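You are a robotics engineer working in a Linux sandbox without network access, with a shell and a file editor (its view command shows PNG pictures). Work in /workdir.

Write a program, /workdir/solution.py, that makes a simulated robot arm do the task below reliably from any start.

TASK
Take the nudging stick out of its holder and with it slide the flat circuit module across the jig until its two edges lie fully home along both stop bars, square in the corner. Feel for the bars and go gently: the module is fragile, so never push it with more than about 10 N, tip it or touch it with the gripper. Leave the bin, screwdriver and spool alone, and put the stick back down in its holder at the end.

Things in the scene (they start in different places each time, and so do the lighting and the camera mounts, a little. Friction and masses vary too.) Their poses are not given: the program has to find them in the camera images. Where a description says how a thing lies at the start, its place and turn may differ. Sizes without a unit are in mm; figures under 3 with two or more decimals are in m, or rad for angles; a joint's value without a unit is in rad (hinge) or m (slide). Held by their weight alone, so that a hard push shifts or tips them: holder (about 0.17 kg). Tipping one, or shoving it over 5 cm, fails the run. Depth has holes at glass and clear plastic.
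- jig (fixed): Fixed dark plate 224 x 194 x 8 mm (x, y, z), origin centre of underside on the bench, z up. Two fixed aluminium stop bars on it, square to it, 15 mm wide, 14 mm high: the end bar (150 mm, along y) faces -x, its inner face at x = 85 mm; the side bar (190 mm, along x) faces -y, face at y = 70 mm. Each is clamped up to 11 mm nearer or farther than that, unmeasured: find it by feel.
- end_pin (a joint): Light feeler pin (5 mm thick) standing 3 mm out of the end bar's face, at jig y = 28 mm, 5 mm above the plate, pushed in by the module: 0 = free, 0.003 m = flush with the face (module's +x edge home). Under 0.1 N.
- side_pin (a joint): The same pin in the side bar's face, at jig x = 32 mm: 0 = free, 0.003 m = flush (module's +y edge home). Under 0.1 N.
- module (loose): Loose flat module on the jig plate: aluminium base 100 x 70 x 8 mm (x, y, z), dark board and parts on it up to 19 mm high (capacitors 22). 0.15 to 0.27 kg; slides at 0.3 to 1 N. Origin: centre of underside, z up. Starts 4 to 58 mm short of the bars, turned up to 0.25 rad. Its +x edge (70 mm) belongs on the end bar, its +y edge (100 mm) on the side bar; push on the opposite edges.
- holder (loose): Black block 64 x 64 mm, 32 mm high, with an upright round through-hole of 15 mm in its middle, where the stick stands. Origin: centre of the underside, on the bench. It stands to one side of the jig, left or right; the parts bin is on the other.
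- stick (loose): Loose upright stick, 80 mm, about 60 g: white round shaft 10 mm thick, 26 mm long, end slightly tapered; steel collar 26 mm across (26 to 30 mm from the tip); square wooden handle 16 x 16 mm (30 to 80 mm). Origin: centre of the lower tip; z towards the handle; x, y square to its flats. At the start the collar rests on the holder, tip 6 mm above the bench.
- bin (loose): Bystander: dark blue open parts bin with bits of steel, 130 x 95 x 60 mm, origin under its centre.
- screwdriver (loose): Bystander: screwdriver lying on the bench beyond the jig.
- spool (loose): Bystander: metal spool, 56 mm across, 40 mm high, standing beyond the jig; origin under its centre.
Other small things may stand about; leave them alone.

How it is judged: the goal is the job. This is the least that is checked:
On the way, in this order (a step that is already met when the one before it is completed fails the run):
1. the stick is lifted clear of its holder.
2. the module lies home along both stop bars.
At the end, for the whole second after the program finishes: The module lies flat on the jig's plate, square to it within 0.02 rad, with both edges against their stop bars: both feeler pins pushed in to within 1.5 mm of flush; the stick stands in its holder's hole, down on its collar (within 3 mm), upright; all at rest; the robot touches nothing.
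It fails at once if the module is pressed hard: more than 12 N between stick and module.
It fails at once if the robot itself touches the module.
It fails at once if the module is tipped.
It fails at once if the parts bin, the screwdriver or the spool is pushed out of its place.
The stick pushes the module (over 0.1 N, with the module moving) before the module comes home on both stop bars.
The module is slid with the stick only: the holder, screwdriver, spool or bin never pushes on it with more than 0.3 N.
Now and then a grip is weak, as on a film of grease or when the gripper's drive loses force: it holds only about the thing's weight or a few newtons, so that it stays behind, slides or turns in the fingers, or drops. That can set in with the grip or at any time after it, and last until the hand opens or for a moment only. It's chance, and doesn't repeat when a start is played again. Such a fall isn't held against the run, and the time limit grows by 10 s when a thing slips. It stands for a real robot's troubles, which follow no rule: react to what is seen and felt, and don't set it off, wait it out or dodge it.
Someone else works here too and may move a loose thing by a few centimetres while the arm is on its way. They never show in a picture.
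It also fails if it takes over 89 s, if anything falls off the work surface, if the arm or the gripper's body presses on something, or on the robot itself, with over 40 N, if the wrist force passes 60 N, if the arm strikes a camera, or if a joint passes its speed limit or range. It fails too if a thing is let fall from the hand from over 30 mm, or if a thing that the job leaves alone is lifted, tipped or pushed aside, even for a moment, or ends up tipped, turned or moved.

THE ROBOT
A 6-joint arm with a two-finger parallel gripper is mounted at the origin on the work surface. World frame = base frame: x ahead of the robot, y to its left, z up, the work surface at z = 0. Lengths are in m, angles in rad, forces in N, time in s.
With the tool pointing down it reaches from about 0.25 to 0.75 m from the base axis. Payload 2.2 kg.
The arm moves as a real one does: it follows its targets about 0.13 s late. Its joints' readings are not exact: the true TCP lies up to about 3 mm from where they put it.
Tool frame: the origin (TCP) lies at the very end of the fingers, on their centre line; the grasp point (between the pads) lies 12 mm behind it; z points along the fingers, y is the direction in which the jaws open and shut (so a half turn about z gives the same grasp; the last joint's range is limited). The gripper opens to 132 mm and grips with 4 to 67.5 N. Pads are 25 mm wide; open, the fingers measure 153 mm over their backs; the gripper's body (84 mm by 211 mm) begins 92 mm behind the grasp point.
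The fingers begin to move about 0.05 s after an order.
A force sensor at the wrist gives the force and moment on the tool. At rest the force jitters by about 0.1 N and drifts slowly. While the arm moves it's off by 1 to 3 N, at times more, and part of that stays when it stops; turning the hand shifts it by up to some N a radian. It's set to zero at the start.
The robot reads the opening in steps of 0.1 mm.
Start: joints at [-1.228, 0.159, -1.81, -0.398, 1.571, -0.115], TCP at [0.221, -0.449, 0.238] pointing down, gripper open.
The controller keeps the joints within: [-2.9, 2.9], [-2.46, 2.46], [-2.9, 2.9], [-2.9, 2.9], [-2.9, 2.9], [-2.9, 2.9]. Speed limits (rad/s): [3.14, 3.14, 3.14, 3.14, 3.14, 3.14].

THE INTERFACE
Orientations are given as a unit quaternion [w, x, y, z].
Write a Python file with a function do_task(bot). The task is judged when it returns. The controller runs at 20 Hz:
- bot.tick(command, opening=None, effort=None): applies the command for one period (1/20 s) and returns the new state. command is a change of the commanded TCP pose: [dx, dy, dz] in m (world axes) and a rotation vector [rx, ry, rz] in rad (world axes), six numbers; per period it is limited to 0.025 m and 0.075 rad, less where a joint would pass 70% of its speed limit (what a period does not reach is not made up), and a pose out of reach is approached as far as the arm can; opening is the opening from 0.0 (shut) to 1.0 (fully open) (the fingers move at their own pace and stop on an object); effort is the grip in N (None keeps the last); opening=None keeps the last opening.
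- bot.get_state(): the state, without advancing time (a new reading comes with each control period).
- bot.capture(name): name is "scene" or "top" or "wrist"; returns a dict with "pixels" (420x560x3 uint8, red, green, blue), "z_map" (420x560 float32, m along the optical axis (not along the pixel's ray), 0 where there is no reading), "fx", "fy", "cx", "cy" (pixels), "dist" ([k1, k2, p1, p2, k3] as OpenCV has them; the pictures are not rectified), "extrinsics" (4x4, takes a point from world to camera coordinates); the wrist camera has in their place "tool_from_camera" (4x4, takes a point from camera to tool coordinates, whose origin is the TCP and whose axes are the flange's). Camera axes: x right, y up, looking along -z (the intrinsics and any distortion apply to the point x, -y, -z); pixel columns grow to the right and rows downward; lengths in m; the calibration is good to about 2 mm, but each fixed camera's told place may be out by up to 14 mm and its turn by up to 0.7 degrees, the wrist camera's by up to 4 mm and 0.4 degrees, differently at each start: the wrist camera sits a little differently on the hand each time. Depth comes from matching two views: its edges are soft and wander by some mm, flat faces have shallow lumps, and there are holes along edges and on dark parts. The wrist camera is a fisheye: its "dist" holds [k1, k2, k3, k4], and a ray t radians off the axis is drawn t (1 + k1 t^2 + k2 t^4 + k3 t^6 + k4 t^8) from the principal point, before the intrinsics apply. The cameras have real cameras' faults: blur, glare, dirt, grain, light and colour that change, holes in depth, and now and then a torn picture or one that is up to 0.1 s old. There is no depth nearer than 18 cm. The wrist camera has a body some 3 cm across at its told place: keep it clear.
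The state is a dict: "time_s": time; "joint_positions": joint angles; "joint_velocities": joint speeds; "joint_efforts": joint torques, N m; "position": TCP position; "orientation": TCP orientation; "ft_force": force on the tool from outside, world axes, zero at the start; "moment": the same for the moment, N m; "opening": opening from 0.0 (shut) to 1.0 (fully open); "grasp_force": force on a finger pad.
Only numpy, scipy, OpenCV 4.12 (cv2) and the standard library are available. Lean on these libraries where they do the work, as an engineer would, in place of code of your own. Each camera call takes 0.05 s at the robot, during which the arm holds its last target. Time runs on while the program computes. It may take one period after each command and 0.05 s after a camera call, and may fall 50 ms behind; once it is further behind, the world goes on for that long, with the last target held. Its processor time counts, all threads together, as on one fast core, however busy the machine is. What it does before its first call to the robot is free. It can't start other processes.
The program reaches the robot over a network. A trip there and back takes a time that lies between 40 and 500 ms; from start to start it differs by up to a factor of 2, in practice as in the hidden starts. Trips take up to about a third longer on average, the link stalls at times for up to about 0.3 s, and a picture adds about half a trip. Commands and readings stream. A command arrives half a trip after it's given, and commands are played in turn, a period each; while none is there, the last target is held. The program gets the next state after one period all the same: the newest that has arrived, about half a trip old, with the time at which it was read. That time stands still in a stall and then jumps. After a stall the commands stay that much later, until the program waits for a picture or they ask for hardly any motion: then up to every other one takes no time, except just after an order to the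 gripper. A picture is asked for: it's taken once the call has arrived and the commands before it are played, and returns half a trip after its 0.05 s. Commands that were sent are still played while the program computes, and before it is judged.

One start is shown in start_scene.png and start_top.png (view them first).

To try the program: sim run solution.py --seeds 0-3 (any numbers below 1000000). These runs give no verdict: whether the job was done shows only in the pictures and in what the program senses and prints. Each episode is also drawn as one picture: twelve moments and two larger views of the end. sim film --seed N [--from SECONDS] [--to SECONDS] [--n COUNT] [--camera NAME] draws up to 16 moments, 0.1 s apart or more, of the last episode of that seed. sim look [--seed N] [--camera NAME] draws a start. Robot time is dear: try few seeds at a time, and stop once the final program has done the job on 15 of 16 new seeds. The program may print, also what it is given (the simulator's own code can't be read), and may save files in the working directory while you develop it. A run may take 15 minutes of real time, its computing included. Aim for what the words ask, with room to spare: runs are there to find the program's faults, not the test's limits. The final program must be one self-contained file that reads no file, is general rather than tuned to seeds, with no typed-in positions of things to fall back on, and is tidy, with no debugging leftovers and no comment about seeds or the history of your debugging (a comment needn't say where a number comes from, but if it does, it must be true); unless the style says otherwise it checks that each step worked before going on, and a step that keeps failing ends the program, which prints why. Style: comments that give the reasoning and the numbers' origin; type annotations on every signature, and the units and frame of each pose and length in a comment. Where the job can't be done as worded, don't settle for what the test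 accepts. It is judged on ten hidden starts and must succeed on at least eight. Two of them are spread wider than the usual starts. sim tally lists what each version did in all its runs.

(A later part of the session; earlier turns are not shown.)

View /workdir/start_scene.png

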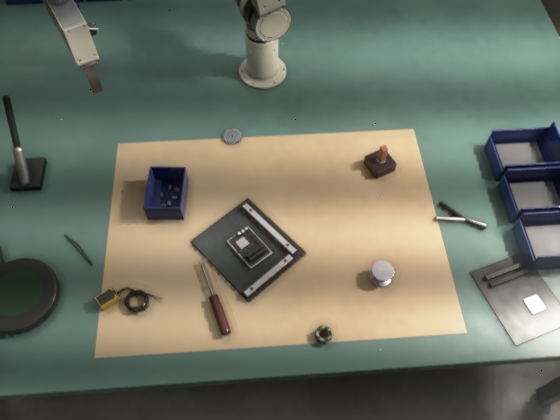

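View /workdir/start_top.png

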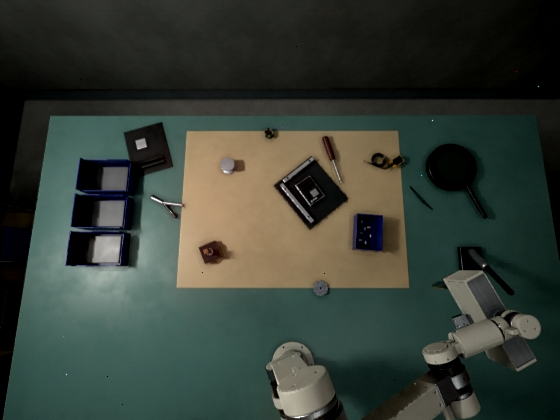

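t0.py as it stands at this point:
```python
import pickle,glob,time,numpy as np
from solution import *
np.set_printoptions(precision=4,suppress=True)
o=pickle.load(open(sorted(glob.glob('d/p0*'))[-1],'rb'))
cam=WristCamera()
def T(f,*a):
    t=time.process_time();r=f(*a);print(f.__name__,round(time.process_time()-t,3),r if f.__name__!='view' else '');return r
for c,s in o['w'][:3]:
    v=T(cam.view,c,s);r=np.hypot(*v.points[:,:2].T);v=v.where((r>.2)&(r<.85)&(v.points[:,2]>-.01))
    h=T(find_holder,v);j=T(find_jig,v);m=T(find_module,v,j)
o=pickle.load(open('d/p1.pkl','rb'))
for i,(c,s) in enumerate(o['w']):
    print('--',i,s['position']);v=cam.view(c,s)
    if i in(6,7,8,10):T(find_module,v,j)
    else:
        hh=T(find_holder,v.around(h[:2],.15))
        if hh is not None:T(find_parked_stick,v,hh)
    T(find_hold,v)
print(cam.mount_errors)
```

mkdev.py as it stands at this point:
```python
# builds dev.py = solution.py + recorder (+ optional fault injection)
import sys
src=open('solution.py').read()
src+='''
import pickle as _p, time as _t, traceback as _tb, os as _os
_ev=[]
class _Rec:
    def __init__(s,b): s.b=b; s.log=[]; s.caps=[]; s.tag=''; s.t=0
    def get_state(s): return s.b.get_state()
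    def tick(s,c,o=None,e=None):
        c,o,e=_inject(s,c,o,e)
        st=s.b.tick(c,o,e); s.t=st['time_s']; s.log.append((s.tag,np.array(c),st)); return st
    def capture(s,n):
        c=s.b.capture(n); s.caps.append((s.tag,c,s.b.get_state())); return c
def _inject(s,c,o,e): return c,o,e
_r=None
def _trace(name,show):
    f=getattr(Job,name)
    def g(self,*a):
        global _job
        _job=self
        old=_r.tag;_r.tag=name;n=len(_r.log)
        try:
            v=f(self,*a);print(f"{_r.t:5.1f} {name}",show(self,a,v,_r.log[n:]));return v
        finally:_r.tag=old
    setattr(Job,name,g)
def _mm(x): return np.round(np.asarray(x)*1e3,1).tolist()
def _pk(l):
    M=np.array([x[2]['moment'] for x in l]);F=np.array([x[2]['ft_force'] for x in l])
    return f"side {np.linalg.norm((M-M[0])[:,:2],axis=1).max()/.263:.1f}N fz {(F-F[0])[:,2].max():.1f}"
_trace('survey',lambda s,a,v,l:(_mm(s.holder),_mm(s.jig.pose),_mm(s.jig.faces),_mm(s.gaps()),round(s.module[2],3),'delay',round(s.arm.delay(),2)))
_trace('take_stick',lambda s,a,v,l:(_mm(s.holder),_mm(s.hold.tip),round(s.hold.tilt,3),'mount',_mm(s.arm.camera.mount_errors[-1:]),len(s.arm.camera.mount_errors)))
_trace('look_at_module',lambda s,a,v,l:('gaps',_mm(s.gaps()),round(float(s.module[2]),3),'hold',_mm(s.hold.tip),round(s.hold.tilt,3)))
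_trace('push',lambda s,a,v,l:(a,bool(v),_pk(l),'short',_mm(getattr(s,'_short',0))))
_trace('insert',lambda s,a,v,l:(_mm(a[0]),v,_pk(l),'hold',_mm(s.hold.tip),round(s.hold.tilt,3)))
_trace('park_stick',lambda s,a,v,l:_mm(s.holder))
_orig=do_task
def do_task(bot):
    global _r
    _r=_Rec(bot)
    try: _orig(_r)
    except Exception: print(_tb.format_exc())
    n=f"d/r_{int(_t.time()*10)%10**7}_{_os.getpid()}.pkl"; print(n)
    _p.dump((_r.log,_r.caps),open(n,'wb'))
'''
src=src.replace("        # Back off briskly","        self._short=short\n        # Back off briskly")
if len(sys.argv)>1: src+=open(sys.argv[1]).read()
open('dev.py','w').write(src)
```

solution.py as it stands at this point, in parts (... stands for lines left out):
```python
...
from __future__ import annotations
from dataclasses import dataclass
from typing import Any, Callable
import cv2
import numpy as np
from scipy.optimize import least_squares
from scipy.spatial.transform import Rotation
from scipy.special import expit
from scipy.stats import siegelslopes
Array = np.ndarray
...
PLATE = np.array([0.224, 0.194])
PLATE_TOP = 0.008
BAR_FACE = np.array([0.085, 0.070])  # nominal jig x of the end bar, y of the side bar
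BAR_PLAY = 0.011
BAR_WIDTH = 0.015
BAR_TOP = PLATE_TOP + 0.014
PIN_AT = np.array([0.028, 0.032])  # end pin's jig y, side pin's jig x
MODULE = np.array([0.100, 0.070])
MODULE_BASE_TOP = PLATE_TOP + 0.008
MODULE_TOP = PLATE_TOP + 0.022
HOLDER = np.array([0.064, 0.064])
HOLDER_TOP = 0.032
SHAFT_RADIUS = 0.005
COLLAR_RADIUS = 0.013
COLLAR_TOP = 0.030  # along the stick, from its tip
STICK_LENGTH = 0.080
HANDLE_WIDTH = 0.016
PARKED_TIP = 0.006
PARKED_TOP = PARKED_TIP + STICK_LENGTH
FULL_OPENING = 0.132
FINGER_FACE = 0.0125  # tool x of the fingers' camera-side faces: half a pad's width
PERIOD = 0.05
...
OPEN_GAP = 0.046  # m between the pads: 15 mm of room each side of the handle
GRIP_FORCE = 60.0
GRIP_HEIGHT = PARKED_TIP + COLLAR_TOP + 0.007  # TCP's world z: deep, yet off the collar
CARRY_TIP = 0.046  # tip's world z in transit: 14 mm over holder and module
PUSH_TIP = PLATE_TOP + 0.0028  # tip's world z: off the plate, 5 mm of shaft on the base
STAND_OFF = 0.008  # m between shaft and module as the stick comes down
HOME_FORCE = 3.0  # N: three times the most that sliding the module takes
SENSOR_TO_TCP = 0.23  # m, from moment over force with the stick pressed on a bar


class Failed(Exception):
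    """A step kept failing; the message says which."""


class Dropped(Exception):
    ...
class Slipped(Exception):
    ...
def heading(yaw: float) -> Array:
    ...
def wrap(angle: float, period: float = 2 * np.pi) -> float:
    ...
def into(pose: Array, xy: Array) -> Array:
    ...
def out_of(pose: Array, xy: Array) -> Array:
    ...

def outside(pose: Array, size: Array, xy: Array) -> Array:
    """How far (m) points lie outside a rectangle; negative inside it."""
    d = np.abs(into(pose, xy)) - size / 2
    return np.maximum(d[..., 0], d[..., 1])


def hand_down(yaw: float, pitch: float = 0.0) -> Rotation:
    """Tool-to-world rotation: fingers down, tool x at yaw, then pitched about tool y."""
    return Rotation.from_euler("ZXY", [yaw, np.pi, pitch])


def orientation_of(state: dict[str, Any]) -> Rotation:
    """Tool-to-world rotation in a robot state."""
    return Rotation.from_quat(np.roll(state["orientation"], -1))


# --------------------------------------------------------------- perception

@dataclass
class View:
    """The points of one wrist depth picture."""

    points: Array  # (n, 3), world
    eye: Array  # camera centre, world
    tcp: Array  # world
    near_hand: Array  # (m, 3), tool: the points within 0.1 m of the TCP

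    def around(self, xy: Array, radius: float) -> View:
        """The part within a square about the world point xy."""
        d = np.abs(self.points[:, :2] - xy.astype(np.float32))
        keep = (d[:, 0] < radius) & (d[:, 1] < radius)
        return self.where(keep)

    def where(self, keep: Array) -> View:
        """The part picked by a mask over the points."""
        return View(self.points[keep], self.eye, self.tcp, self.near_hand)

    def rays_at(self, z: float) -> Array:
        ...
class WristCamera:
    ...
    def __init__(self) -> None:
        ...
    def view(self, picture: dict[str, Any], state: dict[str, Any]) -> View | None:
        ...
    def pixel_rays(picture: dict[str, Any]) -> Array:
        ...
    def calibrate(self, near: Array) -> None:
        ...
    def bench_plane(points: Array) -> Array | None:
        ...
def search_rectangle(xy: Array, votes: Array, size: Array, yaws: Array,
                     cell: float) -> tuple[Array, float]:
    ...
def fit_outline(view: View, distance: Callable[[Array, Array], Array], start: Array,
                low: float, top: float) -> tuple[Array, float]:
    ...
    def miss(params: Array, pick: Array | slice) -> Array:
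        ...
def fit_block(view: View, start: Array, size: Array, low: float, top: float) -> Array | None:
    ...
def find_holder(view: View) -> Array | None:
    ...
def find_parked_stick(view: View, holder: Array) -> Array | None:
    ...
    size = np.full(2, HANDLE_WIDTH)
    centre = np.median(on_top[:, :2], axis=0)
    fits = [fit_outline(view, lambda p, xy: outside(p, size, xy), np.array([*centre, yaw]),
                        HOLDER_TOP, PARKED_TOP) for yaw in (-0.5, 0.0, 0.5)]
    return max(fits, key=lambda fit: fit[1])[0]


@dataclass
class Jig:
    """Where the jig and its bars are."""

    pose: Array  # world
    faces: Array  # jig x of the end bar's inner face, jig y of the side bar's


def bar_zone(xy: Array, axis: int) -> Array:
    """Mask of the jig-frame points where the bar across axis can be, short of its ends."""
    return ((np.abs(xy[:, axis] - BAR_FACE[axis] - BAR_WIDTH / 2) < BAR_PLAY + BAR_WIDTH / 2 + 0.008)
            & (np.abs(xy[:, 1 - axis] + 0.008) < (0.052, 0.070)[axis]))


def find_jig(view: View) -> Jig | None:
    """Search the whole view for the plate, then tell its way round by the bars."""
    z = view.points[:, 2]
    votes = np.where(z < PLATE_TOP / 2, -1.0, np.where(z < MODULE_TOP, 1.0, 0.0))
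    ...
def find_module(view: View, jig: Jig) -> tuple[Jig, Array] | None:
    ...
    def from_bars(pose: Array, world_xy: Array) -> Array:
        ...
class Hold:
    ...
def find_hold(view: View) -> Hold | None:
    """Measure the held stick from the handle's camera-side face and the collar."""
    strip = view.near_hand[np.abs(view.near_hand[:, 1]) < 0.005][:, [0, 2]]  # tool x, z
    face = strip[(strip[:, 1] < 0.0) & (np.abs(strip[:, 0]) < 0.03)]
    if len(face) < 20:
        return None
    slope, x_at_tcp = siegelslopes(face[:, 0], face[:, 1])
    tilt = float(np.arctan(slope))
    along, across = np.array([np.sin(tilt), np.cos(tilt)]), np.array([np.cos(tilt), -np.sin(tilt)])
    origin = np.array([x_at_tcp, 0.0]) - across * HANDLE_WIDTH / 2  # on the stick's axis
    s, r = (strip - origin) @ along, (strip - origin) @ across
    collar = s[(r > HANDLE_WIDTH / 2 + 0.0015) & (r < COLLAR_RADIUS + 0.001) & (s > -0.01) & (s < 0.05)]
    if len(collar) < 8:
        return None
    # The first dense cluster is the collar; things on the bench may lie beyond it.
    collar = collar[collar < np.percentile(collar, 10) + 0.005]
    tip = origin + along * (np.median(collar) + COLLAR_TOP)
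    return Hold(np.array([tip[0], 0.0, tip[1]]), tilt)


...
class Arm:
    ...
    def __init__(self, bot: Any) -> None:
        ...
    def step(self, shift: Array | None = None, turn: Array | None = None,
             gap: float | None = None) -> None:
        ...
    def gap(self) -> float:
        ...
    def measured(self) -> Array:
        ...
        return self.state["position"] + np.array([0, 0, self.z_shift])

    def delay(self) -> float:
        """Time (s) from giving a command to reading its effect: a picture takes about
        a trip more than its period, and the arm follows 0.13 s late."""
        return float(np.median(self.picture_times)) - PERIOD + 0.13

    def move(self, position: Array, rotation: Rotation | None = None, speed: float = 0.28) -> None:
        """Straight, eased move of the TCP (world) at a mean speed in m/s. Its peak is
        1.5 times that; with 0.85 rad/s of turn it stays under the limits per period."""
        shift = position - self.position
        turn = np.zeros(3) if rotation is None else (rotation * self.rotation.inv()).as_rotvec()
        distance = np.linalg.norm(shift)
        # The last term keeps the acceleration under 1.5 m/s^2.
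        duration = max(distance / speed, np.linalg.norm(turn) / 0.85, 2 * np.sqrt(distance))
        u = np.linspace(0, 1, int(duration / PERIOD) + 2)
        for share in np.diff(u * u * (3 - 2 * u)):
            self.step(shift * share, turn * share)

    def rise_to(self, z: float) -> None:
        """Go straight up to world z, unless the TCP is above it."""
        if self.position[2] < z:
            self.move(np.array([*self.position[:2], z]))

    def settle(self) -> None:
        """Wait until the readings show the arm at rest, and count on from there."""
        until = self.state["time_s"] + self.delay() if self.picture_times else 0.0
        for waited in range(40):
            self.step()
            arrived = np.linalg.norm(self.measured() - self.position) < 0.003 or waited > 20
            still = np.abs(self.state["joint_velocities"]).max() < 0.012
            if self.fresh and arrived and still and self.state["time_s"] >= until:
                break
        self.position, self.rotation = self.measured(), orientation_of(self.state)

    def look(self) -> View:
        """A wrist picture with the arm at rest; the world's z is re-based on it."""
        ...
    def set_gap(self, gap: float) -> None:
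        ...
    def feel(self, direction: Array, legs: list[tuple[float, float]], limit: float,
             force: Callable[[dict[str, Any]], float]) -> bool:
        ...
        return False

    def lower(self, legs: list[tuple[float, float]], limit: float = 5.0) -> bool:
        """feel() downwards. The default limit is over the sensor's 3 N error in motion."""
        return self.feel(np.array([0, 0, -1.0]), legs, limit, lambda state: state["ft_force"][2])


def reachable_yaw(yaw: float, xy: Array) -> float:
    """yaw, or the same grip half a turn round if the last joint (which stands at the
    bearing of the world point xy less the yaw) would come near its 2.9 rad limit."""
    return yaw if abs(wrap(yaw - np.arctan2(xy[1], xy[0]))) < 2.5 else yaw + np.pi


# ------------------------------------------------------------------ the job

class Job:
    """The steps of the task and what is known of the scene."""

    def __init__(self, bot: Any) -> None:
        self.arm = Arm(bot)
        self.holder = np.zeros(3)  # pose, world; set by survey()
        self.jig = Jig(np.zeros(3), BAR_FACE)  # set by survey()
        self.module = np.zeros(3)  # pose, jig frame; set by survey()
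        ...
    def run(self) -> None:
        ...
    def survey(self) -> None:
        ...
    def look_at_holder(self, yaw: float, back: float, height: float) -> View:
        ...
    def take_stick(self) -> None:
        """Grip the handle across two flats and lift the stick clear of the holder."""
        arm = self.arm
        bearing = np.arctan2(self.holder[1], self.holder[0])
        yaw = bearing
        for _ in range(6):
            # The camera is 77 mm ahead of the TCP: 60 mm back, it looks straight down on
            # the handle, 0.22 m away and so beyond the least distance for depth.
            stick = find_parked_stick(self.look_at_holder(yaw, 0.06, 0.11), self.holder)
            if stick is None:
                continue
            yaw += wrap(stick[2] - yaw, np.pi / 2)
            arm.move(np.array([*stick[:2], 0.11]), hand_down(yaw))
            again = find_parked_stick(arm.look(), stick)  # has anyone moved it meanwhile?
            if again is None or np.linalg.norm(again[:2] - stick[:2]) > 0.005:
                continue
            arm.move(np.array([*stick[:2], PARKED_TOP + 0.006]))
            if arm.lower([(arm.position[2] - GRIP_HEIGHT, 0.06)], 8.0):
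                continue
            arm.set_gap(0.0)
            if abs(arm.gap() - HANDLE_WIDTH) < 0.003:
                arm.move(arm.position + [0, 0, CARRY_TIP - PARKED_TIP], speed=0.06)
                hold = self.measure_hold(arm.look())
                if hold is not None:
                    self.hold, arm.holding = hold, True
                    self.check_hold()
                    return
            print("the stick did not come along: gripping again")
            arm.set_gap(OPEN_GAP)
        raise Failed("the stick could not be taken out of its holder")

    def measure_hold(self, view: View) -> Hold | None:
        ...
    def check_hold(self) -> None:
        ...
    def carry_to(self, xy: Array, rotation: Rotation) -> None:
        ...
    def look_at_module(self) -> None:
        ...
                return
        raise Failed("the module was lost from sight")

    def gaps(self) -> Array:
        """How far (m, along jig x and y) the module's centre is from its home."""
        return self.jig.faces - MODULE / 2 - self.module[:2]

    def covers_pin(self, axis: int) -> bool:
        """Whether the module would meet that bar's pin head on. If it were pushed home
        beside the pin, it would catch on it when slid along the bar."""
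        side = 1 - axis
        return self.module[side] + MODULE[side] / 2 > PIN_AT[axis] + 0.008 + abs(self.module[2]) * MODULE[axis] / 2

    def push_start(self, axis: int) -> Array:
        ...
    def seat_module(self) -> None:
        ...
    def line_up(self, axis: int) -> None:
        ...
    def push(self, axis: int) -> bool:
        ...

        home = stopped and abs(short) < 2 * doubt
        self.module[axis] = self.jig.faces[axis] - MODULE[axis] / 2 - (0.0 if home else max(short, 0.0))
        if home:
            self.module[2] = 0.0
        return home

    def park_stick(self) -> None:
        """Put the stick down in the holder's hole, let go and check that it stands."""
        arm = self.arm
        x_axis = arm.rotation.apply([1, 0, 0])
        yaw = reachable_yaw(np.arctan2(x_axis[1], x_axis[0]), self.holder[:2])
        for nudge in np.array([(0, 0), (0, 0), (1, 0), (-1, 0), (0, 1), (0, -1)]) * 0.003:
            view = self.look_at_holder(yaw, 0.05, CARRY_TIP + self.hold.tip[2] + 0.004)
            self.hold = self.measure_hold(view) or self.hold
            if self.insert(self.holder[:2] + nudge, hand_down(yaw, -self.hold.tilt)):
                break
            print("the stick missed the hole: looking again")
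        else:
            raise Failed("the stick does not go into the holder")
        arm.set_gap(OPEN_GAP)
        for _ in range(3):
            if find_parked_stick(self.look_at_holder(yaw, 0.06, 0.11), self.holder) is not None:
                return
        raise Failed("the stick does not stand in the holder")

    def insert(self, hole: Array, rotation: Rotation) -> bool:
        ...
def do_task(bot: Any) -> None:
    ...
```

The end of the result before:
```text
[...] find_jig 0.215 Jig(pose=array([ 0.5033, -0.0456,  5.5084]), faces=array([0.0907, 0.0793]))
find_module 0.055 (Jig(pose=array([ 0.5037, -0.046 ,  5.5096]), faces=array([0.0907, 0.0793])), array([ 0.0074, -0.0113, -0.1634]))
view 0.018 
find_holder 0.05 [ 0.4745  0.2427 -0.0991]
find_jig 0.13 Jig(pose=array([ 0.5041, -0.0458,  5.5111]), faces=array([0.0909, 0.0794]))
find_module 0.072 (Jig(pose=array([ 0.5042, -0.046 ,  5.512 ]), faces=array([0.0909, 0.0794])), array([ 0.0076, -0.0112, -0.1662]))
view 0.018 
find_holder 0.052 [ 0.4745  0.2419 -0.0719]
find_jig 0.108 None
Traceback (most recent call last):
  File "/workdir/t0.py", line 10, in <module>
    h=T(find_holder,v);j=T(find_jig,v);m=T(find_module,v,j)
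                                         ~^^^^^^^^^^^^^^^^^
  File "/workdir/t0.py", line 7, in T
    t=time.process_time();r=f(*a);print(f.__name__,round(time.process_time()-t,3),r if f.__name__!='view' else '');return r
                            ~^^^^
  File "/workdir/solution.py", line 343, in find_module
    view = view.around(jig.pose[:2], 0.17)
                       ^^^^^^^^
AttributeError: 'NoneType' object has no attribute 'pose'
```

```bash
cd /workdir; sed -i "s/o\['w'\]\[:3\]/o['w'][:2]/" t0.py; export OMP_NUM_THREADS=1 OPENBLAS_NUM_THREADS=1; python3 t0.py | tail -n +9
```

```text
-- 0 [0.4147 0.2423 0.1111]
find_holder 0.03 [ 0.4746  0.242  -0.0732]
find_parked_stick 0.048 [0.4748 0.2417 0.0669]
find_hold 0.001 None
-- 1 [0.4147 0.2422 0.1109]
find_holder 0.029 [ 0.4765  0.243  -0.0774]
find_parked_stick 0.042 [0.4768 0.2429 0.0572]
find_hold 0.0 None
-- 2 [0.4744 0.2423 0.1106]
find_holder 0.028 [0.4767 0.2429 1.4956]
find_parked_stick 0.028 [0.4768 0.2427 0.086 ]
find_hold 0.0 None
-- 3 [0.4748 0.2423 0.0439]
find_holder 0.032 [ 0.4771  0.243  -0.0729]
find_parked_stick 0.002 None
find_hold 0.001 Hold(tip=array([0.0018, 0.    , 0.0374]), tilt=-0.008589227608364568)
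-- 4 [0.4748 0.2423 0.0439]
find_holder 0.033 [ 0.4768  0.2431 -0.0763]
find_parked_stick 0.003 None
find_hold 0.002 Hold(tip=array([0.0018, 0.    , 0.0375]), tilt=-0.01983334478714904)
-- 5 [0.4744 0.2421 0.1107]
find_holder 0.033 [ 0.4745  0.2422 -0.0775]
find_parked_stick 0.003 None
find_hold 0.001 Hold(tip=array([0.0021, 0.    , 0.0367]), tilt=-0.01165280057884973)
-- 6 [ 0.4163 -0.0467  0.0915]
find_module 0.09 (Jig(pose=array([ 0.5064, -0.0445,  5.5129]), faces=array([0.0909, 0.0794])), array([ 0.0078, -0.0115, -0.1638]))
find_hold 0.002 Hold(tip=array([0.0027, 0.    , 0.0369]), tilt=0.003257305162341155)
-- 7 [0.4983 0.0521 0.0909]
find_module 0.077 (Jig(pose=array([ 0.5063, -0.045 ,  5.5096]), faces=array([0.0909, 0.0794])), array([ 0.0077, -0.011 , -0.1585]))
find_hold 0.002 Hold(tip=array([0.0027, 0.    , 0.0366]), tilt=-0.0013998878922783344)
-- 8 [0.4989 0.052  0.0456]
find_module 0.066 (Jig(pose=array([ 0.5067, -0.0452,  5.511 ]), faces=array([0.0909, 0.0794])), array([ 0.0072, -0.0112, -0.1615]))
find_hold 0.001 Hold(tip=array([0.0013, 0.    , 0.0366]), tilt=-0.026236251873999385)
-- 9 [0.5052 0.059  0.0466]
find_holder 0.021 [ 0.4748  0.2425 -0.0797]
find_parked_stick 0.003 None
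find_hold 0.001 Hold(tip=array([0.0011, 0.    , 0.0367]), tilt=-0.02862567088341707)
-- 10 [0.5034 0.0578 0.0977]
find_module 0.068 (Jig(pose=array([ 0.5062, -0.0453,  5.5088]), faces=array([0.0909, 0.0794])), array([ 0.0078, -0.0114, -0.1636]))
find_hold 0.001 Hold(tip=array([0.0018, 0.    , 0.0364]), tilt=-0.01409292393252293)
-- 11 [0.4746 0.2423 0.1008]
find_holder 0.022 [ 0.4748  0.2422 -0.0818]
find_parked_stick 0.002 None
find_hold 0.001 Hold(tip=array([0.0024, 0.    , 0.0369]), tilt=-0.005575857964131682)
-- 12 [0.4747 0.2423 0.0449]
find_holder 0.029 [0.475  0.2423 1.4835]
find_parked_stick 0.002 None
find_hold 0.001 Hold(tip=array([0.002 , 0.    , 0.0368]), tilt=-0.013716908339399472)
-- 13 [0.4744 0.2422 0.1107]
find_holder 0.024 [0.4746 0.2422 1.4957]
find_parked_stick 0.039 [0.4773 0.2425 0.0823]
find_hold 0.0 None
[array([-0.002 ,  0.0009,  0.    ]), array([-0.002,  0.001,  0.   ]), array([-0.002 ,  0.0012,  0.    ]), array([-0.002,  0.001,  0.   ])]
```

```bash
cd /workdir; python3 - <<'E'
import pickle,numpy as np
o=pickle.load(open('d/p1.pkl','rb'))
for t,p,s in o['log']:
    if 6<s['time_s']<7.4 or 8.6<s['time_s']<10.1:print(round(s['time_s'],2),np.round(p*1e3,1),np.round((s['position']-p)*1e3,2),np.round(s['moment'],2))
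E
python3 - <<'E'
s=open('/workdir/solution.py').read()
s=s.replace("strip[:, 1] < 0.0)","strip[:, 1] < -0.003)")
s=s.replace("""    tilt = float(np.arctan(slope))
""","""    if abs(slope) < 0.035:  # within the noise of so short a face: it is gripped upright
        slope, x_at_tcp = 0.0, np.median(face[:, 0])
    tilt = float(np.arctan(slope))
""")
open('/workdir/solution.py','w').write(s)
E
python3 mkdev.py; time sim run dev.py --seeds 1-3
```

```text
6.06 [474.5 242.7 109.5] [-0.07 -0.48  1.04] [-0.    0.03  0.01]
6.11 [474.5 242.7 108.1] [-0.06 -0.5   2.43] [0.   0.05 0.  ]
6.16 [474.5 242.7 105.9] [-0.05 -0.52  4.62] [-0.    0.02  0.02]
6.21 [474.5 242.7 103. ] [-0.04 -0.52  7.43] [0.01 0.02 0.01]
6.26 [474.5 242.7  99.5] [-0.21 -0.59  9.99] [-0.02  0.06  0.01]
6.31 [474.5 242.7  95.5] [ 0.61 -0.27 12.98] [-0.01  0.06  0.02]
6.36 [474.5 242.7  91.1] [ 2.17  0.32 16.2 ] [ 0.01 -0.01  0.  ]
6.41 [474.5 242.7  86.4] [ 2.93  0.61 18.35] [ 0.   -0.    0.01]
6.46 [474.5 242.7  81.5] [ 2.59  0.48 19.17] [ 0.01  0.04 -0.  ]
6.51 [474.5 242.7  76.5] [ 1.83  0.19 19.24] [-0.    0.03  0.03]
6.56 [474.5 242.7  71.5] [ 1.21 -0.05 19.09] [ 0.    0.05 -0.  ]
6.61 [474.5 242.7  66.6] [ 0.82 -0.2  18.81] [-0.    0.05  0.01]
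6.66 [474.5 242.7  61.9] [ 0.67 -0.25 18.43] [-0.    0.03  0.  ]
6.71 [474.5 242.7  57.5] [ 0.65 -0.26 17.83] [-0.    0.04  0.  ]
6.76 [474.5 242.7  53.5] [ 0.64 -0.26 16.89] [0.01 0.05 0.01]
6.81 [474.5 242.7  50. ] [ 0.61 -0.28 15.56] [0.02 0.03 0.  ]
6.86 [474.5 242.7  47.1] [ 0.53 -0.31 13.84] [-0.    0.05  0.01]
6.91 [474.5 242.7  44.9] [ 0.4  -0.36 11.73] [0.02 0.06 0.02]
6.96 [474.5 242.7  43.5] [ 0.25 -0.41  9.25] [0.   0.04 0.01]
7.01 [474.5 242.7  43. ] [ 0.11 -0.47  6.44] [0.   0.03 0.  ]
7.06 [474.5 242.7  43. ] [ 0.02 -0.51  3.83] [0.01 0.04 0.01]
7.11 [474.5 242.7  43. ] [-0.05 -0.53  2.  ] [0.01 0.05 0.01]
7.16 [474.5 242.7  43. ] [-0.07 -0.54  1.  ] [0.   0.04 0.01]
7.21 [474.5 242.7  43. ] [ 0.02 -0.5   0.71] [0.02 0.03 0.02]
7.26 [474.5 242.7  43. ] [ 0.19 -0.44  0.81] [0.   0.03 0.01]
7.31 [474.5 242.7  43. ] [ 0.28 -0.4   0.87] [ 0.02  0.02 -0.  ]
7.36 [474.5 242.7  43. ] [ 0.3  -0.39  0.88] [0.   0.05 0.01]
8.72 [474.5 242.7  43.5] [ 0.27 -0.43  0.38] [ 0.03 -0.08  0.01]
8.78 [474.5 242.7  44.9] [ 0.27 -0.43 -1.  ] [ 0.03 -0.06  0.  ]
8.82 [474.5 242.7  47.1] [ 0.26 -0.43 -3.2 ] [ 0.04 -0.08  0.  ]
8.88 [474.5 242.7  50. ] [ 0.27 -0.43 -6.09] [ 0.05 -0.08  0.01]
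8.93 [474.5 242.7  53.5] [ 0.17 -0.46 -9.6 ] [ 0.14 -0.27  0.  ]
8.97 [474.5 242.7  57.5] [ -1.02  -0.92 -13.49] [0.01 0.04 0.01]
9.03 [474.5 242.7  61.9] [ -2.46  -1.47 -16.72] [ 0.03 -0.03  0.01]
9.07 [474.5 242.7  66.6] [ -3.46  -1.84 -18.81] [ 0.05 -0.07  0.02]
9.12 [474.5 242.7  71.5] [ -3.95  -2.04 -19.96] [0.02 0.   0.  ]
9.18 [474.5 242.7  76.5] [ -3.47  -1.85 -20.03] [0.01 0.06 0.01]
9.22 [474.5 242.7  81.5] [ -2.51  -1.49 -19.42] [0.   0.05 0.02]
9.28 [474.5 242.7  86.4] [ -1.59  -1.14 -18.54] [0.01 0.01 0.02]
9.32 [474.5 242.7  91.1] [ -1.06  -0.93 -17.71] [0.01 0.02 0.  ]
9.38 [474.5 242.7  95.5] [ -0.94  -0.88 -16.96] [0.01 0.02 0.01]
9.43 [474.5 242.7  99.5] [ -0.96  -0.89 -16.02] [0.01 0.05 0.01]
9.45 [474.5 242.7 103. ] [ -0.97  -0.9  -17.11] [-0.01  0.06  0.  ]
9.53 [474.5 242.7 105.9] [ -0.9   -0.87 -13.02] [-0.    0.02  0.01]
9.57 [474.5 242.7 108.1] [ -0.7   -0.79 -10.81] [0.   0.05 0.01]
9.62 [474.5 242.7 109.5] [-0.3  -0.64 -8.29] [-0.01  0.04  0.01]
9.68 [474.5 242.7 110. ] [-0.09 -0.56 -5.68] [-0.01  0.03  0.01]
9.72 [474.5 242.7 110. ] [-0.05 -0.54 -3.18] [-0.01  0.04 -0.  ]
9.78 [474.5 242.7 110. ] [ 0.02 -0.52 -1.2 ] [-0.    0.03  0.02]
9.82 [474.5 242.7 110. ] [ 0.13 -0.48  0.13] [-0.01  0.03  0.  ]
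9.88 [474.5 242.7 110. ] [ 0.17 -0.46  0.74] [-0.01  0.03  0.  ]
9.93 [474.5 242.7 110. ] [ 0.08 -0.5   0.8 ] [0.   0.03 0.  ]
9.97 [474.5 242.7 110. ] [-0.04 -0.54  0.72] [0.01 0.04 0.01]
10.03 [474.5 242.7 110. ] [-0.08 -0.56  0.69] [-0.01  0.04  0.  ]
10.07 [474.5 242.7 110. ] [-0.08 -0.56  0.69] [-0.01  0.04  0.02]
seed 1: stopped at 39.20 s: the arm or the gripper's body pressed on something with over 40 N (39.2 s, 0.43 s of it while the program computed)
  peaks (forces smoothed over 0.04 s; joint_speed as a share of its limit): {'wrist_N': 109.9, 'joint_speed': 0.71}
  printed:
      2.2 survey ([485.0, -206.5, 1326.9], [481.6, 119.0, 719.2], [80.2, 59.1], [35.0, 20.9], np.float64(-0.03), 'delay', 0.29)
      8.4 take_stick ([485.6, -207.0, 1332.9], [0.4, 0.0, 37.2], 0.0, 'mount', [[-1.6, -2.8, 0.0]], 3)
     12.1 look_at_module ('gaps', [34.9, 20.8], -0.025, 'hold', [0.3, 0.0, 37.2], 0.0)
     17.9 push ((0,), True, 'side 5.2N fz 1.3', 'short', -2.0)
     20.2 look_at_module ('gaps', [0.2, 20.6], 0.0, 'hold', [0.3, 0.0, 37.2], 0.0)
     25.3 push ((1,), True, 'side 4.6N fz 1.3', 'short', -2.0)
     27.8 look_at_module ('gaps', [0.5, -0.2], 0.001, 'hold', [0.3, 0.0, 36.9], 0.0)
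     32.1 push ((0,), True, 'side 5.0N fz 1.5', 'short', -2.1)
     32.5 look_at_module ('gaps', [-0.4, -0.4], -0.004, 'hold', [0.3, 0.0, 37.2], 0.0)
seed 2: ran (38.84 s, 0.47 s of it while the program computed)
  peaks (forces smoothed over 0.04 s; joint_speed as a share of its limit): {'wrist_N': 4.33, 'joint_speed': 0.37}
  printed:
      2.2 survey ([515.0, -257.8, 1253.5], [529.2, 29.4, 5628.8], [86.3, 73.1], [38.5, 37.2], np.float64(0.064), 'delay', 0.24)
      8.2 take_stick ([517.2, -257.8, 1251.4], [0.5, 0.0, 37.0], 0.0, 'mount', [[-2.8, 0.9, 0.0]], 3)
      9.8 look_at_module ('gaps', [38.8, 37.5], 0.064, 'hold', [0.5, 0.0, 37.3], 0.0)
     15.5 push ((1,), True, 'side 4.4N fz 1.0', 'short', -1.8)
     17.9 look_at_module ('gaps', [35.4, -0.3], 0.001, 'hold', [0.5, 0.0, 37.2], 0.0)
     23.0 push ((0,), True, 'side 4.1N fz 1.4', 'short', -1.0)
     25.4 look_at_module ('gaps', [0.7, 2.9], -0.039, 'hold', [0.6, 0.0, 37.1], 0.0)
     29.6 push ((1,), True, 'side 4.3N fz 1.2', 'short', -1.5)
     29.9 look_at_module ('gaps', [1.2, 0.6], 0.007, 'hold', [0.4, 0.0, 37.2], 0.0)
     35.5 insert ([516.2, -256.8], True, 'side 0.5N fz 1.8', 'hold', [0.4, 0.0, 37.3], 0.0)
     37.3 park_stick [516.3, -256.5, 1251.8]
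    done: the module is home and the stick is in its holder
    d/r_2184086_3902.pkl
seed 3: ran (49.87 s, 0.57 s of it while the program computed)
  peaks (forces smoothed over 0.04 s; joint_speed as a share of its limit): {'wrist_N': 4.61, 'joint_speed': 0.38}
  printed:
      2.2 survey ([456.7, 334.7, 1351.8], [505.1, 41.8, 132.9], [75.5, 61.2], [27.5, 26.9], np.float64(0.226), 'delay', 0.26)
      8.3 take_stick ([457.1, 333.0, 1362.4], [0.3, 0.0, 36.7], 0.0, 'mount', [[0.1, 0.1, 0.0]], 3)
     10.2 look_at_module ('gaps', [27.7, 26.9], 0.229, 'hold', [0.2, 0.0, 36.9], 0.0)
     13.3 push ((1,), False, 'side 0.6N fz 1.2', 'short', 22.8)
     15.6 look_at_module ('gaps', [26.9, 20.3], 0.158, 'hold', [0.1, 0.0, 37.1], 0.0)
     18.9 push ((0,), False, 'side 0.7N fz 1.1', 'short', 15.9)
     21.2 look_at_module ('gaps', [14.9, 22.5], 0.103, 'hold', [0.2, 0.0, 37.3], 0.0)
     26.9 push ((1,), True, 'side 4.9N fz 1.5', 'short', -1.9)
     29.3 look_at_module ('gaps', [12.3, -0.5], -0.002, 'hold', [0.2, 0.0, 37.0], 0.0)
     33.8 push ((0,), True, 'side 4.5N fz 1.3', 'short', -1.6)
     36.1 look_at_module ('gaps', [0.9, 1.1], -0.013, 'hold', [0.3, 0.0, 36.8], 0.0)
     40.3 push ((1,), True, 'side 4.4N fz 1.3', 'short', -1.6)
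     40.7 look_at_module ('gaps', [0.9, 0.3], -0.002, 'hold', [0.2, 0.0, 37.3], 0.0)
     46.4 insert ([456.0, 332.5], True, 'side 0.6N fz 1.0', 'hold', [0.2, 0.0, 36.9], 0.0)
     48.2 park_stick [456.0, 332.4, 1362.1]
    done: the module is home and the stick is in its holder
    d/r_2184236_3904.pkl
seed 1 drawn, picture: /workdir/pics/film_5_1.png
seed 2 drawn, picture: /workdir/pics/film_5_2.png
seed 3 drawn, picture: /workdir/pics/film_5_3.png
3 run

real	1m12.467s
user	0m0.067s
sys	0m0.027s
```

View /workdir/pics/film_5_1.png

```bash
cd /workdir; sim film --seed 1 --from 32.5 --to 39.2 --n 16; ls d
```

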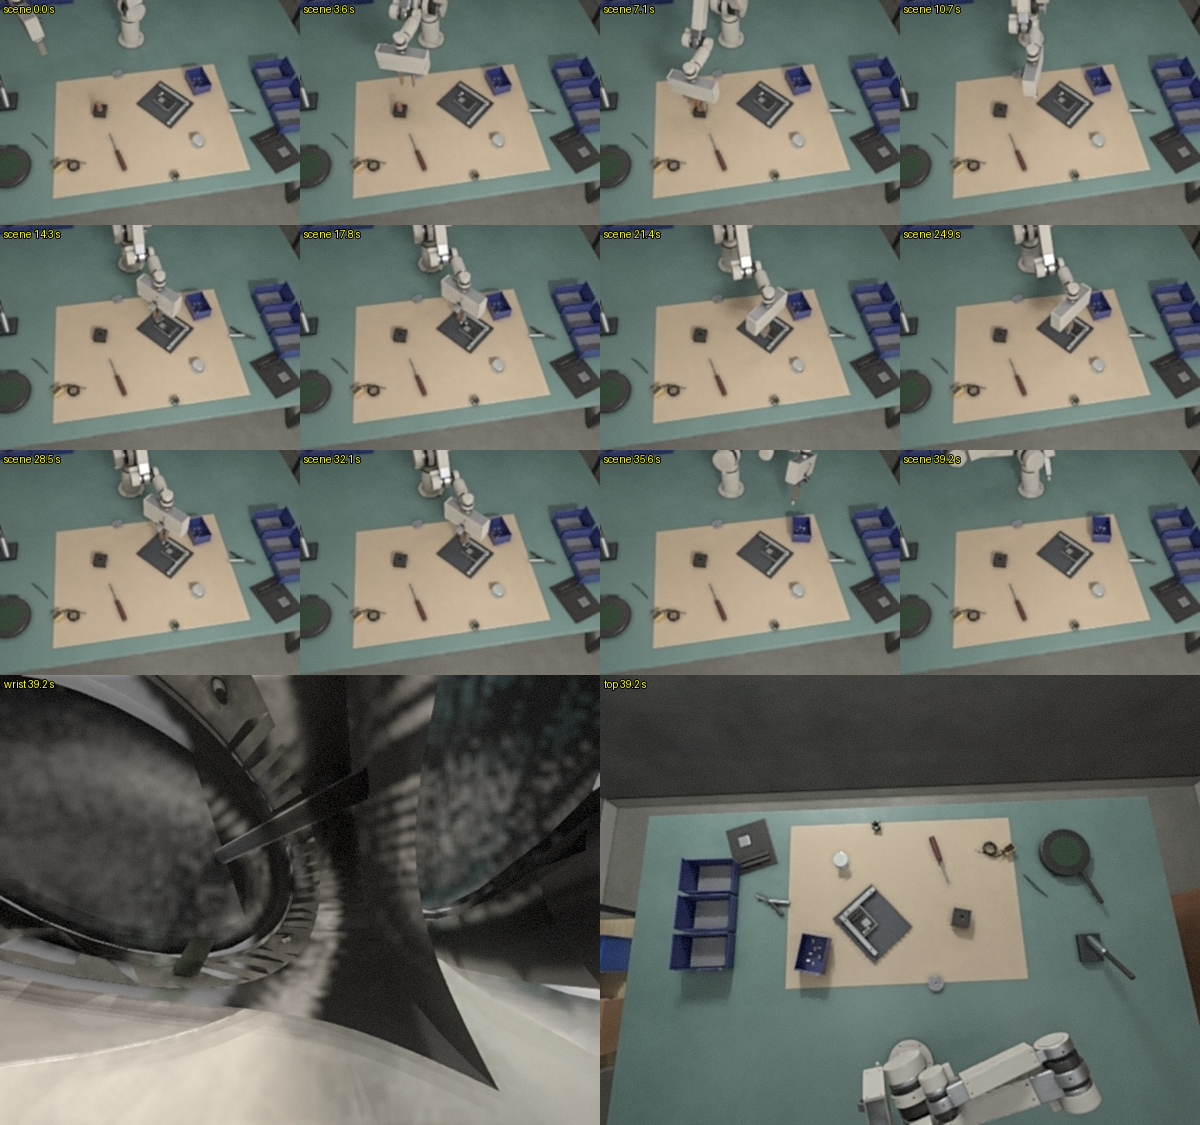

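```text
picture: /workdir/pics/part_0_1.png
p0_1799217594.pkl
p1.pkl
r_2184086_3902.pkl
r_2184236_3904.pkl
```

```bash
cd /workdir; python3 - <<'E'
s=open('solution.py').read()
def rep(a,b):
    global s
    assert s.count(a)==1,(s.count(a),a); s=s.replace(a,b)
def between(a,b,new):
    global s
    i=s.index(a);j=s.index(b,i);s=s[:i]+new+s[j:]
rep('''def hand_down(yaw''','''def bearing_of(xy: Array) -> float:
    """Direction of a world point as seen from the robot's base."""
    return float(np.arctan2(xy[1], xy[0]))


def hand_down(yaw''')
between('    def move(self','    def rise_to','''    def move(self, position: Array, rotation: Rotation | None = None, speed: float = 0.28) -> None:
        """Straight, eased move of the TCP (world) at a mean speed in m/s.

        The last joint stands at the TCP's bearing less the hand's yaw. The yaw is
        therefore counted from the bearing, so that no turn runs through that joint's limit.
        """
        upright = hand_down(0.0)
        ends, twists = [], []
        for place, turn in ((self.position, self.rotation),
                            (position, self.rotation if rotation is None else rotation)):
            yaw, pitch, roll = (turn * upright.inv()).as_euler("ZYX")
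            twists.append(wrap(yaw - bearing_of(place)))
            ends.append(np.array([*place, bearing_of(place) + twists[-1], pitch, roll]))
        change = ends[1] - ends[0]
        distance = np.linalg.norm(change[:3])
        # Easing peaks at 1.5 times the mean: 0.85 rad/s stays under 0.075 rad a period,
        # 1.1 rad/s under 70% of a joint's speed, and the root under 1.5 m/s^2.
        duration = max(distance / speed, np.linalg.norm(change[3:]) / 0.85,
                       abs(twists[1] - twists[0]) / 1.1, 2 * np.sqrt(distance))
        for u in np.linspace(0, 1, int(duration / PERIOD) + 2)[1:]:
            pose = ends[0] + change * u * u * (3 - 2 * u)
            turn = Rotation.from_euler("ZYX", pose[3:]) * upright * self.rotation.inv()
            self.step(pose[:3] - self.position, turn.as_rotvec())

''')
between('def reachable_yaw','# ------------------------------------------------------------------ the job','''def reachable_yaw(yaw: float, xy: Array) -> float:
    """yaw, or the same grip half a turn round if at the world point xy the last joint
    would come near its 2.9 rad limit."""
    return yaw if abs(wrap(yaw - bearing_of(xy))) < 2.6 else yaw + np.pi


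''')
rep('''        bearing = np.arctan2(self.holder[1], self.holder[0])
        yaw = bearing
''','''        yaw = bearing_of(self.holder)
''')
rep('''        x_axis = arm.rotation.apply([1, 0, 0])
        yaw = reachable_yaw(np.arctan2(x_axis[1], x_axis[0]), self.holder[:2])
''','''        yaw = bearing_of(self.holder)
''')
between('    def covers_pin','    def park_stick','''    def clearance(self, axis: int) -> float:
        """Distance (m) from the module's nearest corner to the bar across axis."""
        return self.gaps()[axis] - abs(np.sin(self.module[2])) * MODULE[1 - axis] / 2

    def pin_cover(self, axis: int) -> float:
        """How far (m) the module safely overlaps the pin of the bar across axis. Pushed
        home beside a pin (a negative figure), it would catch on it when slid along."""
        side = 1 - axis
        edge = self.module[side] + MODULE[side] / 2 - abs(self.module[2]) * MODULE[axis] / 2
        return edge - PIN_AT[axis] - 0.007  # the pin's radius, and room for drift

    def plan_push(self, axis: int) -> Push:
        """The push along a jig axis that suits the module's present pose."""
        side, turn = 1 - axis, self.module[2]
        lean = turn if axis == 0 else -turn  # the module's turn, from axis towards side
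        # Pushing off centre, towards the corner that lags, turns the module square.
        offset = np.clip(0.07 * lean, -0.015, 0.015)
        slant, speed = 0.0, 0.022
        if self.pin_cover(side) < 0 and self.clearance(side) < 0.010:
            slant, speed = -0.15, 0.010  # steer clear of the other bar's pin
        elif self.gaps()[side] < 0.004:
            # Hug the other bar: the offset noses the module in, and the stick's slanted
            # path drags its tail in.
            slant, offset = 0.15, offset - 0.08 * MODULE[axis] / 2
        back = (MODULE[axis] / 2 + SHAFT_RADIUS + STAND_OFF) / np.cos(turn)
        offset -= slant * back
        start = self.module[:2].copy()
        start[side] += offset
        start[axis] -= back + offset * np.tan(lean)
        direction = np.array([1.0, slant] if axis == 0 else [slant, 1.0])
        travel = self.jig.faces[axis] - MODULE[axis] - SHAFT_RADIUS - start[axis]

        # A turned module's leading corner meets the bar this much before it lies flat.
        squaring = abs(np.sin(turn)) * (MODULE[side] / 2 + abs(offset))
        # Contact stiffens by up to 6 N/mm (measured on a bar), so 0.7 mm of travel
        # within the delay adds at most about 4 N to HOME_FORCE.
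        creep = min(0.003, 0.0007 / self.arm.delay())
        if axis == 0 and self.pin_cover(1) < 0:
            # Only far enough to face the side pin, and short of the end pin.
            spare = max(self.gaps()[0] + self.pin_cover(1) - 0.010, squaring + 0.006)
            marks = [(travel - spare, speed)]
        else:
            marks = [(travel - DOUBT - squaring - 0.001, speed), (travel - DOUBT, 2.5 * creep),
                     (travel + 2 * DOUBT, creep)]
        ends = np.maximum.accumulate([0.0] + [end for end, _ in marks])
        legs = [(length, pace) for length, (_, pace) in zip(np.diff(ends), marks)]
        return Push(axis, start, direction, travel, legs)

    def seat_module(self) -> None:
        """Push towards each bar in turn until both have been felt and no gap is seen.

        The side bar comes first if its pin allows: pushed on its long edge the module
        squares up, where on its short edge friction can lock it askew."""
        felt = [False, False]
        axis = 1 if self.pin_cover(1) >= 0 else 0
        for count in range(8):
            felt[axis] = self.push(self.line_up(axis))
            if all(felt):
                self.look_at_module()
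                # The pins allow 1.5 mm and the camera errs by some 0.3 mm. A gap that
                # outlasts several felt pushes is more likely the camera's.
                allowed = 0.0006 if count < 4 else 0.001
                if self.gaps().max() < allowed and abs(self.module[2]) < 0.01:
                    self.seated = True
                    return
            axis = 1 - axis if self.pin_cover(1) >= 0 else 0
        raise Failed(f"the module does not come home (gaps {self.gaps().round(4)} m)")

    def line_up(self, axis: int) -> Push:
        """Hover over the start of a push, planned from a picture taken nearly there.

        The jaws' axis is laid along the push, so that the pads' faces take the load
        and not friction, and the camera is on the side of the other bar."""
        for _ in range(4):
            start = out_of(self.jig.pose, self.plan_push(axis).start)
            rotation = hand_down(reachable_yaw(self.jig.pose[2] + (np.pi / 2, 0.0)[axis], start))
            self.carry_to(start, rotation)
            self.look_at_module()
            push = self.plan_push(axis)
            seen = out_of(self.jig.pose, push.start)
            if np.linalg.norm(seen - start) < 0.02:
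                self.carry_to(seen, rotation)
                return push
        raise Failed("the module does not stay in one place")

    def push(self, push: Push) -> bool:
        """Come down, push and rise again; True if the bar was felt where it is seen."""
        arm, axis = self.arm, push.axis
        hover = arm.position[2]
        drop = hover + arm.rotation.apply(self.hold.tip)[2] - PUSH_TIP
        if arm.lower([(drop - 0.006, 0.05), (0.006, 0.025)]):
            arm.rise_to(hover)
            return False

        # The wrist moment over the stick's long lever gives the side force to about
        # 0.2 N, where the force reading itself wanders by 1 to 3 N.
        def side_force(state: dict[str, Any]) -> float:
            return np.linalg.norm((state["moment"] - unloaded)[:2]) / (SENSOR_TO_TCP + self.hold.tip[2])

        unloaded, origin = arm.state["moment"], arm.position.copy()
        path = np.array([*(out_of(self.jig.pose, push.direction) - self.jig.pose[:2]), 0.0])
        stopped = arm.feel(path, push.legs, HOME_FORCE, side_force)
        short = push.travel - np.linalg.norm(arm.position - origin) / np.linalg.norm(path)
        # Back off briskly and level: under load the joints stick for some mm, and rising
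        # while still pressing would lift the module's edge.
        for _ in range(4):
            arm.step(-0.002 * path)
        arm.step()
        arm.rise_to(hover)

        home = stopped and abs(short) < 2 * DOUBT
        self.module[axis] = self.jig.faces[axis] - MODULE[axis] / 2 - (0.0 if home else max(short, 0.0))
        if home:
            self.module[2] = 0.0
        return home

''')
rep('''class Job:
''','''@dataclass
class Push:
    """One straight stroke of the stick, in the jig frame."""

    axis: int  # 0: towards the end bar, 1: towards the side bar
    start: Array  # (x, y) of the stick
    direction: Array  # (x, y) per unit of travel along axis
    travel: float  # m along axis until the module should lie flat on the bar
    legs: list[tuple[float, float]]  # (m along axis, m/s)


class Job:
''')
rep('''SENSOR_TO_TCP =''','''DOUBT = 0.0025  # m in a bar's place: about twice the error of camera and arm together
SENSOR_TO_TCP =''')
open('solution.py','w').write(s)
s=open('mkdev.py').read()
rep("(a,bool(v),_pk(l)","(a[0].axis,a[0].direction.tolist(),bool(v),_pk(l)")
rep("""    n=f"d/r_""","""    finally: _save()
def _save():
    n=f"d/r_""")
open('mkdev.py','w').write(s)
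E
python3 mkdev.py; time sim run dev.py --seeds 1,2,4,5,6,7
```

```text
seed 1: ran (35.59 s, 0.44 s of it while the program computed)
  peaks (forces smoothed over 0.04 s; joint_speed as a share of its limit): {'wrist_N': 4.44, 'joint_speed': 0.41}
  printed:
      2.2 survey ([484.9, -206.6, 1327.1], [481.5, 118.9, 719.5], [80.2, 59.1], [35.0, 20.9], np.float64(-0.03), 'delay', 0.29)
      8.4 take_stick ([485.6, -206.8, 1334.3], [0.5, 0.0, 37.0], 0.0, 'mount', [[-1.5, -2.7, 0.0]], 3)
     10.4 look_at_module ('gaps', [34.9, 21.1], -0.027, 'hold', [0.4, 0.0, 37.2], 0.0)
     15.9 push (1, [0.0, 1.0], True, 'side 4.5N fz 1.3', 'short', -2.0)
     18.2 look_at_module ('gaps', [34.2, -0.5], -0.005, 'hold', [0.6, 0.0, 37.4], 0.0)
     24.1 push (0, [1.0, 0.15], True, 'side 4.5N fz 1.4', 'short', -2.1)
     24.5 look_at_module ('gaps', [-0.3, -0.2], 0.001, 'hold', [0.5, 0.0, 37.1], 0.0)
     32.1 insert ([484.8, -206.2], True, 'side 0.7N fz 2.5', 'hold', [0.6, 0.0, 37.0], 0.0)
     34.0 park_stick [484.6, -206.3, 1328.9]
    done: the module is home and the stick is in its holder
    d/r_2186110_8401.pkl
seed 2: ran (34.14 s, 0.4 s of it while the program computed)
  peaks (forces smoothed over 0.04 s; joint_speed as a share of its limit): {'wrist_N': 4.56, 'joint_speed': 0.37}
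  printed:
      2.2 survey ([515.0, -257.8, 1253.5], [529.2, 29.4, 5628.8], [86.3, 73.1], [38.5, 37.2], np.float64(0.064), 'delay', 0.24)
      8.2 take_stick ([517.2, -257.8, 1251.4], [0.5, 0.0, 37.0], 0.0, 'mount', [[-2.8, 0.9, 0.0]], 3)
      9.8 look_at_module ('gaps', [38.8, 37.5], 0.064, 'hold', [0.5, 0.0, 37.3], 0.0)
     15.7 push (1, [0.0, 1.0], True, 'side 4.7N fz 5.8', 'short', -1.5)
     18.1 look_at_module ('gaps', [35.4, -0.1], 0.005, 'hold', [0.5, 0.0, 39.6], 0.0)
     23.9 push (0, [1.0, 0.15], True, 'side 4.5N fz 2.0', 'short', -2.1)
     24.3 look_at_module ('gaps', [-0.1, -0.6], -0.003, 'hold', [0.6, 0.0, 39.3], 0.0)
     30.3 insert ([516.4, -257.0], True, 'side 0.5N fz 0.9', 'hold', [0.4, 0.0, 40.0], 0.0)
     32.6 park_stick [516.2, -257.0, 1253.6]
    done: the module is home and the stick is in its holder
    d/r_2186122_8408.pkl
seed 4: ran (34.92 s, 0.41 s of it while the program computed)
  peaks (forces smoothed over 0.04 s; joint_speed as a share of its limit): {'wrist_N': 4.61, 'joint_speed': 0.5}
  printed:
      2.2 survey ([494.0, -205.8, 106.2], [489.4, 112.6, 5615.7], [86.9, 69.9], [38.7, 31.8], np.float64(-0.066), 'delay', 0.26)
      8.6 take_stick ([494.6, -206.4, 110.3], [0.5, 0.0, 37.7], 0.0, 'mount', [[1.0, -0.1, 0.0]], 3)
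     10.4 look_at_module ('gaps', [38.9, 32.4], -0.054, 'hold', [0.3, 0.0, 37.7], 0.0)
     16.5 push (1, [0.0, 1.0], True, 'side 4.6N fz 1.3', 'short', -2.3)
     18.9 look_at_module ('gaps', [40.1, -0.5], 0.002, 'hold', [0.4, 0.0, 37.7], 0.0)
     25.1 push (0, [1.0, 0.15], True, 'side 4.6N fz 1.3', 'short', -2.4)
     25.5 look_at_module ('gaps', [-0.8, -0.4], -0.001, 'hold', [0.4, 0.0, 37.6], 0.0)
     31.4 insert ([493.8, -206.1], True, 'side 0.4N fz 1.2', 'hold', [0.5, 0.0, 37.6], 0.0)
     33.3 park_stick [493.6, -206.0, 112.6]
    done: the module is home and the stick is in its holder
    d/r_2186104_8405.pkl
seed 5: ran (35.78 s, 0.64 s of it while the program computed)
  peaks (forces smoothed over 0.04 s; joint_speed as a share of its limit): {'wrist_N': 4.14, 'joint_speed': 0.47}
  printed:
      4.4 survey ([415.2, 355.8, 1104.2], [507.2, 95.6, 5932.6], [74.4, 80.1], [26.5, 38.0], np.float64(0.177), 'delay', 0.21)
     10.2 take_stick ([414.5, 355.9, 1126.8], [0.2, 0.0, 37.4], 0.0, 'mount', [[2.9, 1.0, 0.0]], 5)
     12.7 look_at_module ('gaps', [26.7, 38.7], 0.17, 'hold', [0.2, 0.0, 37.0], 0.0)
     19.1 push (1, [0.0, 1.0], True, 'side 3.5N fz 0.6', 'short', -0.6)
     21.4 look_at_module ('gaps', [19.8, 0.9], -0.032, 'hold', [0.2, 0.0, 37.1], 0.0)
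     26.6 push (0, [1.0, 0.15], True, 'side 4.3N fz 1.0', 'short', -2.4)
     27.0 look_at_module ('gaps', [-0.8, -0.2], 0.009, 'hold', [0.1, 0.0, 36.9], 0.0)
     32.4 insert ([413.2, 355.0], True, 'side 0.4N fz 1.2', 'hold', [0.2, 0.0, 36.9], 0.0)
     34.2 park_stick [413.2, 354.8, 1124.8]
    done: the module is home and the stick is in its holder
    d/r_2186140_8407.pkl
seed 6: ran (8.24 s, 0.51 s of it while the program computed)
  peaks (forces smoothed over 0.04 s; joint_speed as a share of its limit): {'wrist_N': 3.45, 'joint_speed': 0.43}
  printed:
    gave up: jig or module was not found
    d/r_2186270_10444.pkl
seed 7: ran (33.84 s, 0.51 s of it while the program computed)
  peaks (forces smoothed over 0.04 s; joint_speed as a share of its limit): {'wrist_N': 5.04, 'joint_speed': 0.38}
  printed:
      2.2 survey ([411.1, 385.9, 509.5], [627.0, 66.0, 5844.9], [79.6, 68.3], [36.4, 36.9], np.float64(0.027), 'delay', 0.24)
      8.2 take_stick ([413.1, 384.7, 491.6], [0.2, 0.0, 37.6], 0.0, 'mount', [[-0.1, -1.0, 0.0]], 3)
     10.2 look_at_module ('gaps', [36.5, 37.5], 0.029, 'hold', [0.2, 0.0, 37.1], 0.0)
     16.4 push (1, [0.0, 1.0], True, 'side 4.5N fz 1.5', 'short', -2.8)
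     18.7 look_at_module ('gaps', [35.1, -0.4], -0.004, 'hold', [0.2, 0.0, 38.0], 0.0)
     24.6 push (0, [1.0, 0.15], True, 'side 4.8N fz 2.5', 'short', -2.6)
     24.9 look_at_module ('gaps', [-0.7, -0.4], 0.005, 'hold', [0.4, 0.0, 37.6], 0.0)
     30.3 insert ([412.0, 383.9], True, 'side 0.7N fz 1.6', 'hold', [0.2, 0.0, 37.3], 0.0)
     32.2 park_stick [412.0, 383.7, 489.0]
    done: the module is home and the stick is in its holder
    d/r_2186647_10469.pkl
seed 1 drawn, picture: /workdir/pics/film_11_1.png
seed 2 drawn, picture: /workdir/pics/film_11_2.png
seed 4 drawn, picture: /workdir/pics/film_11_4.png
seed 5 drawn, picture: /workdir/pics/film_11_5.png
seed 6 drawn, picture: /workdir/pics/film_11_6.png
seed 7 drawn, picture: /workdir/pics/film_11_7.png
6 run

real	1m49.008s
user	0m0.063s
sys	0m0.011s
```

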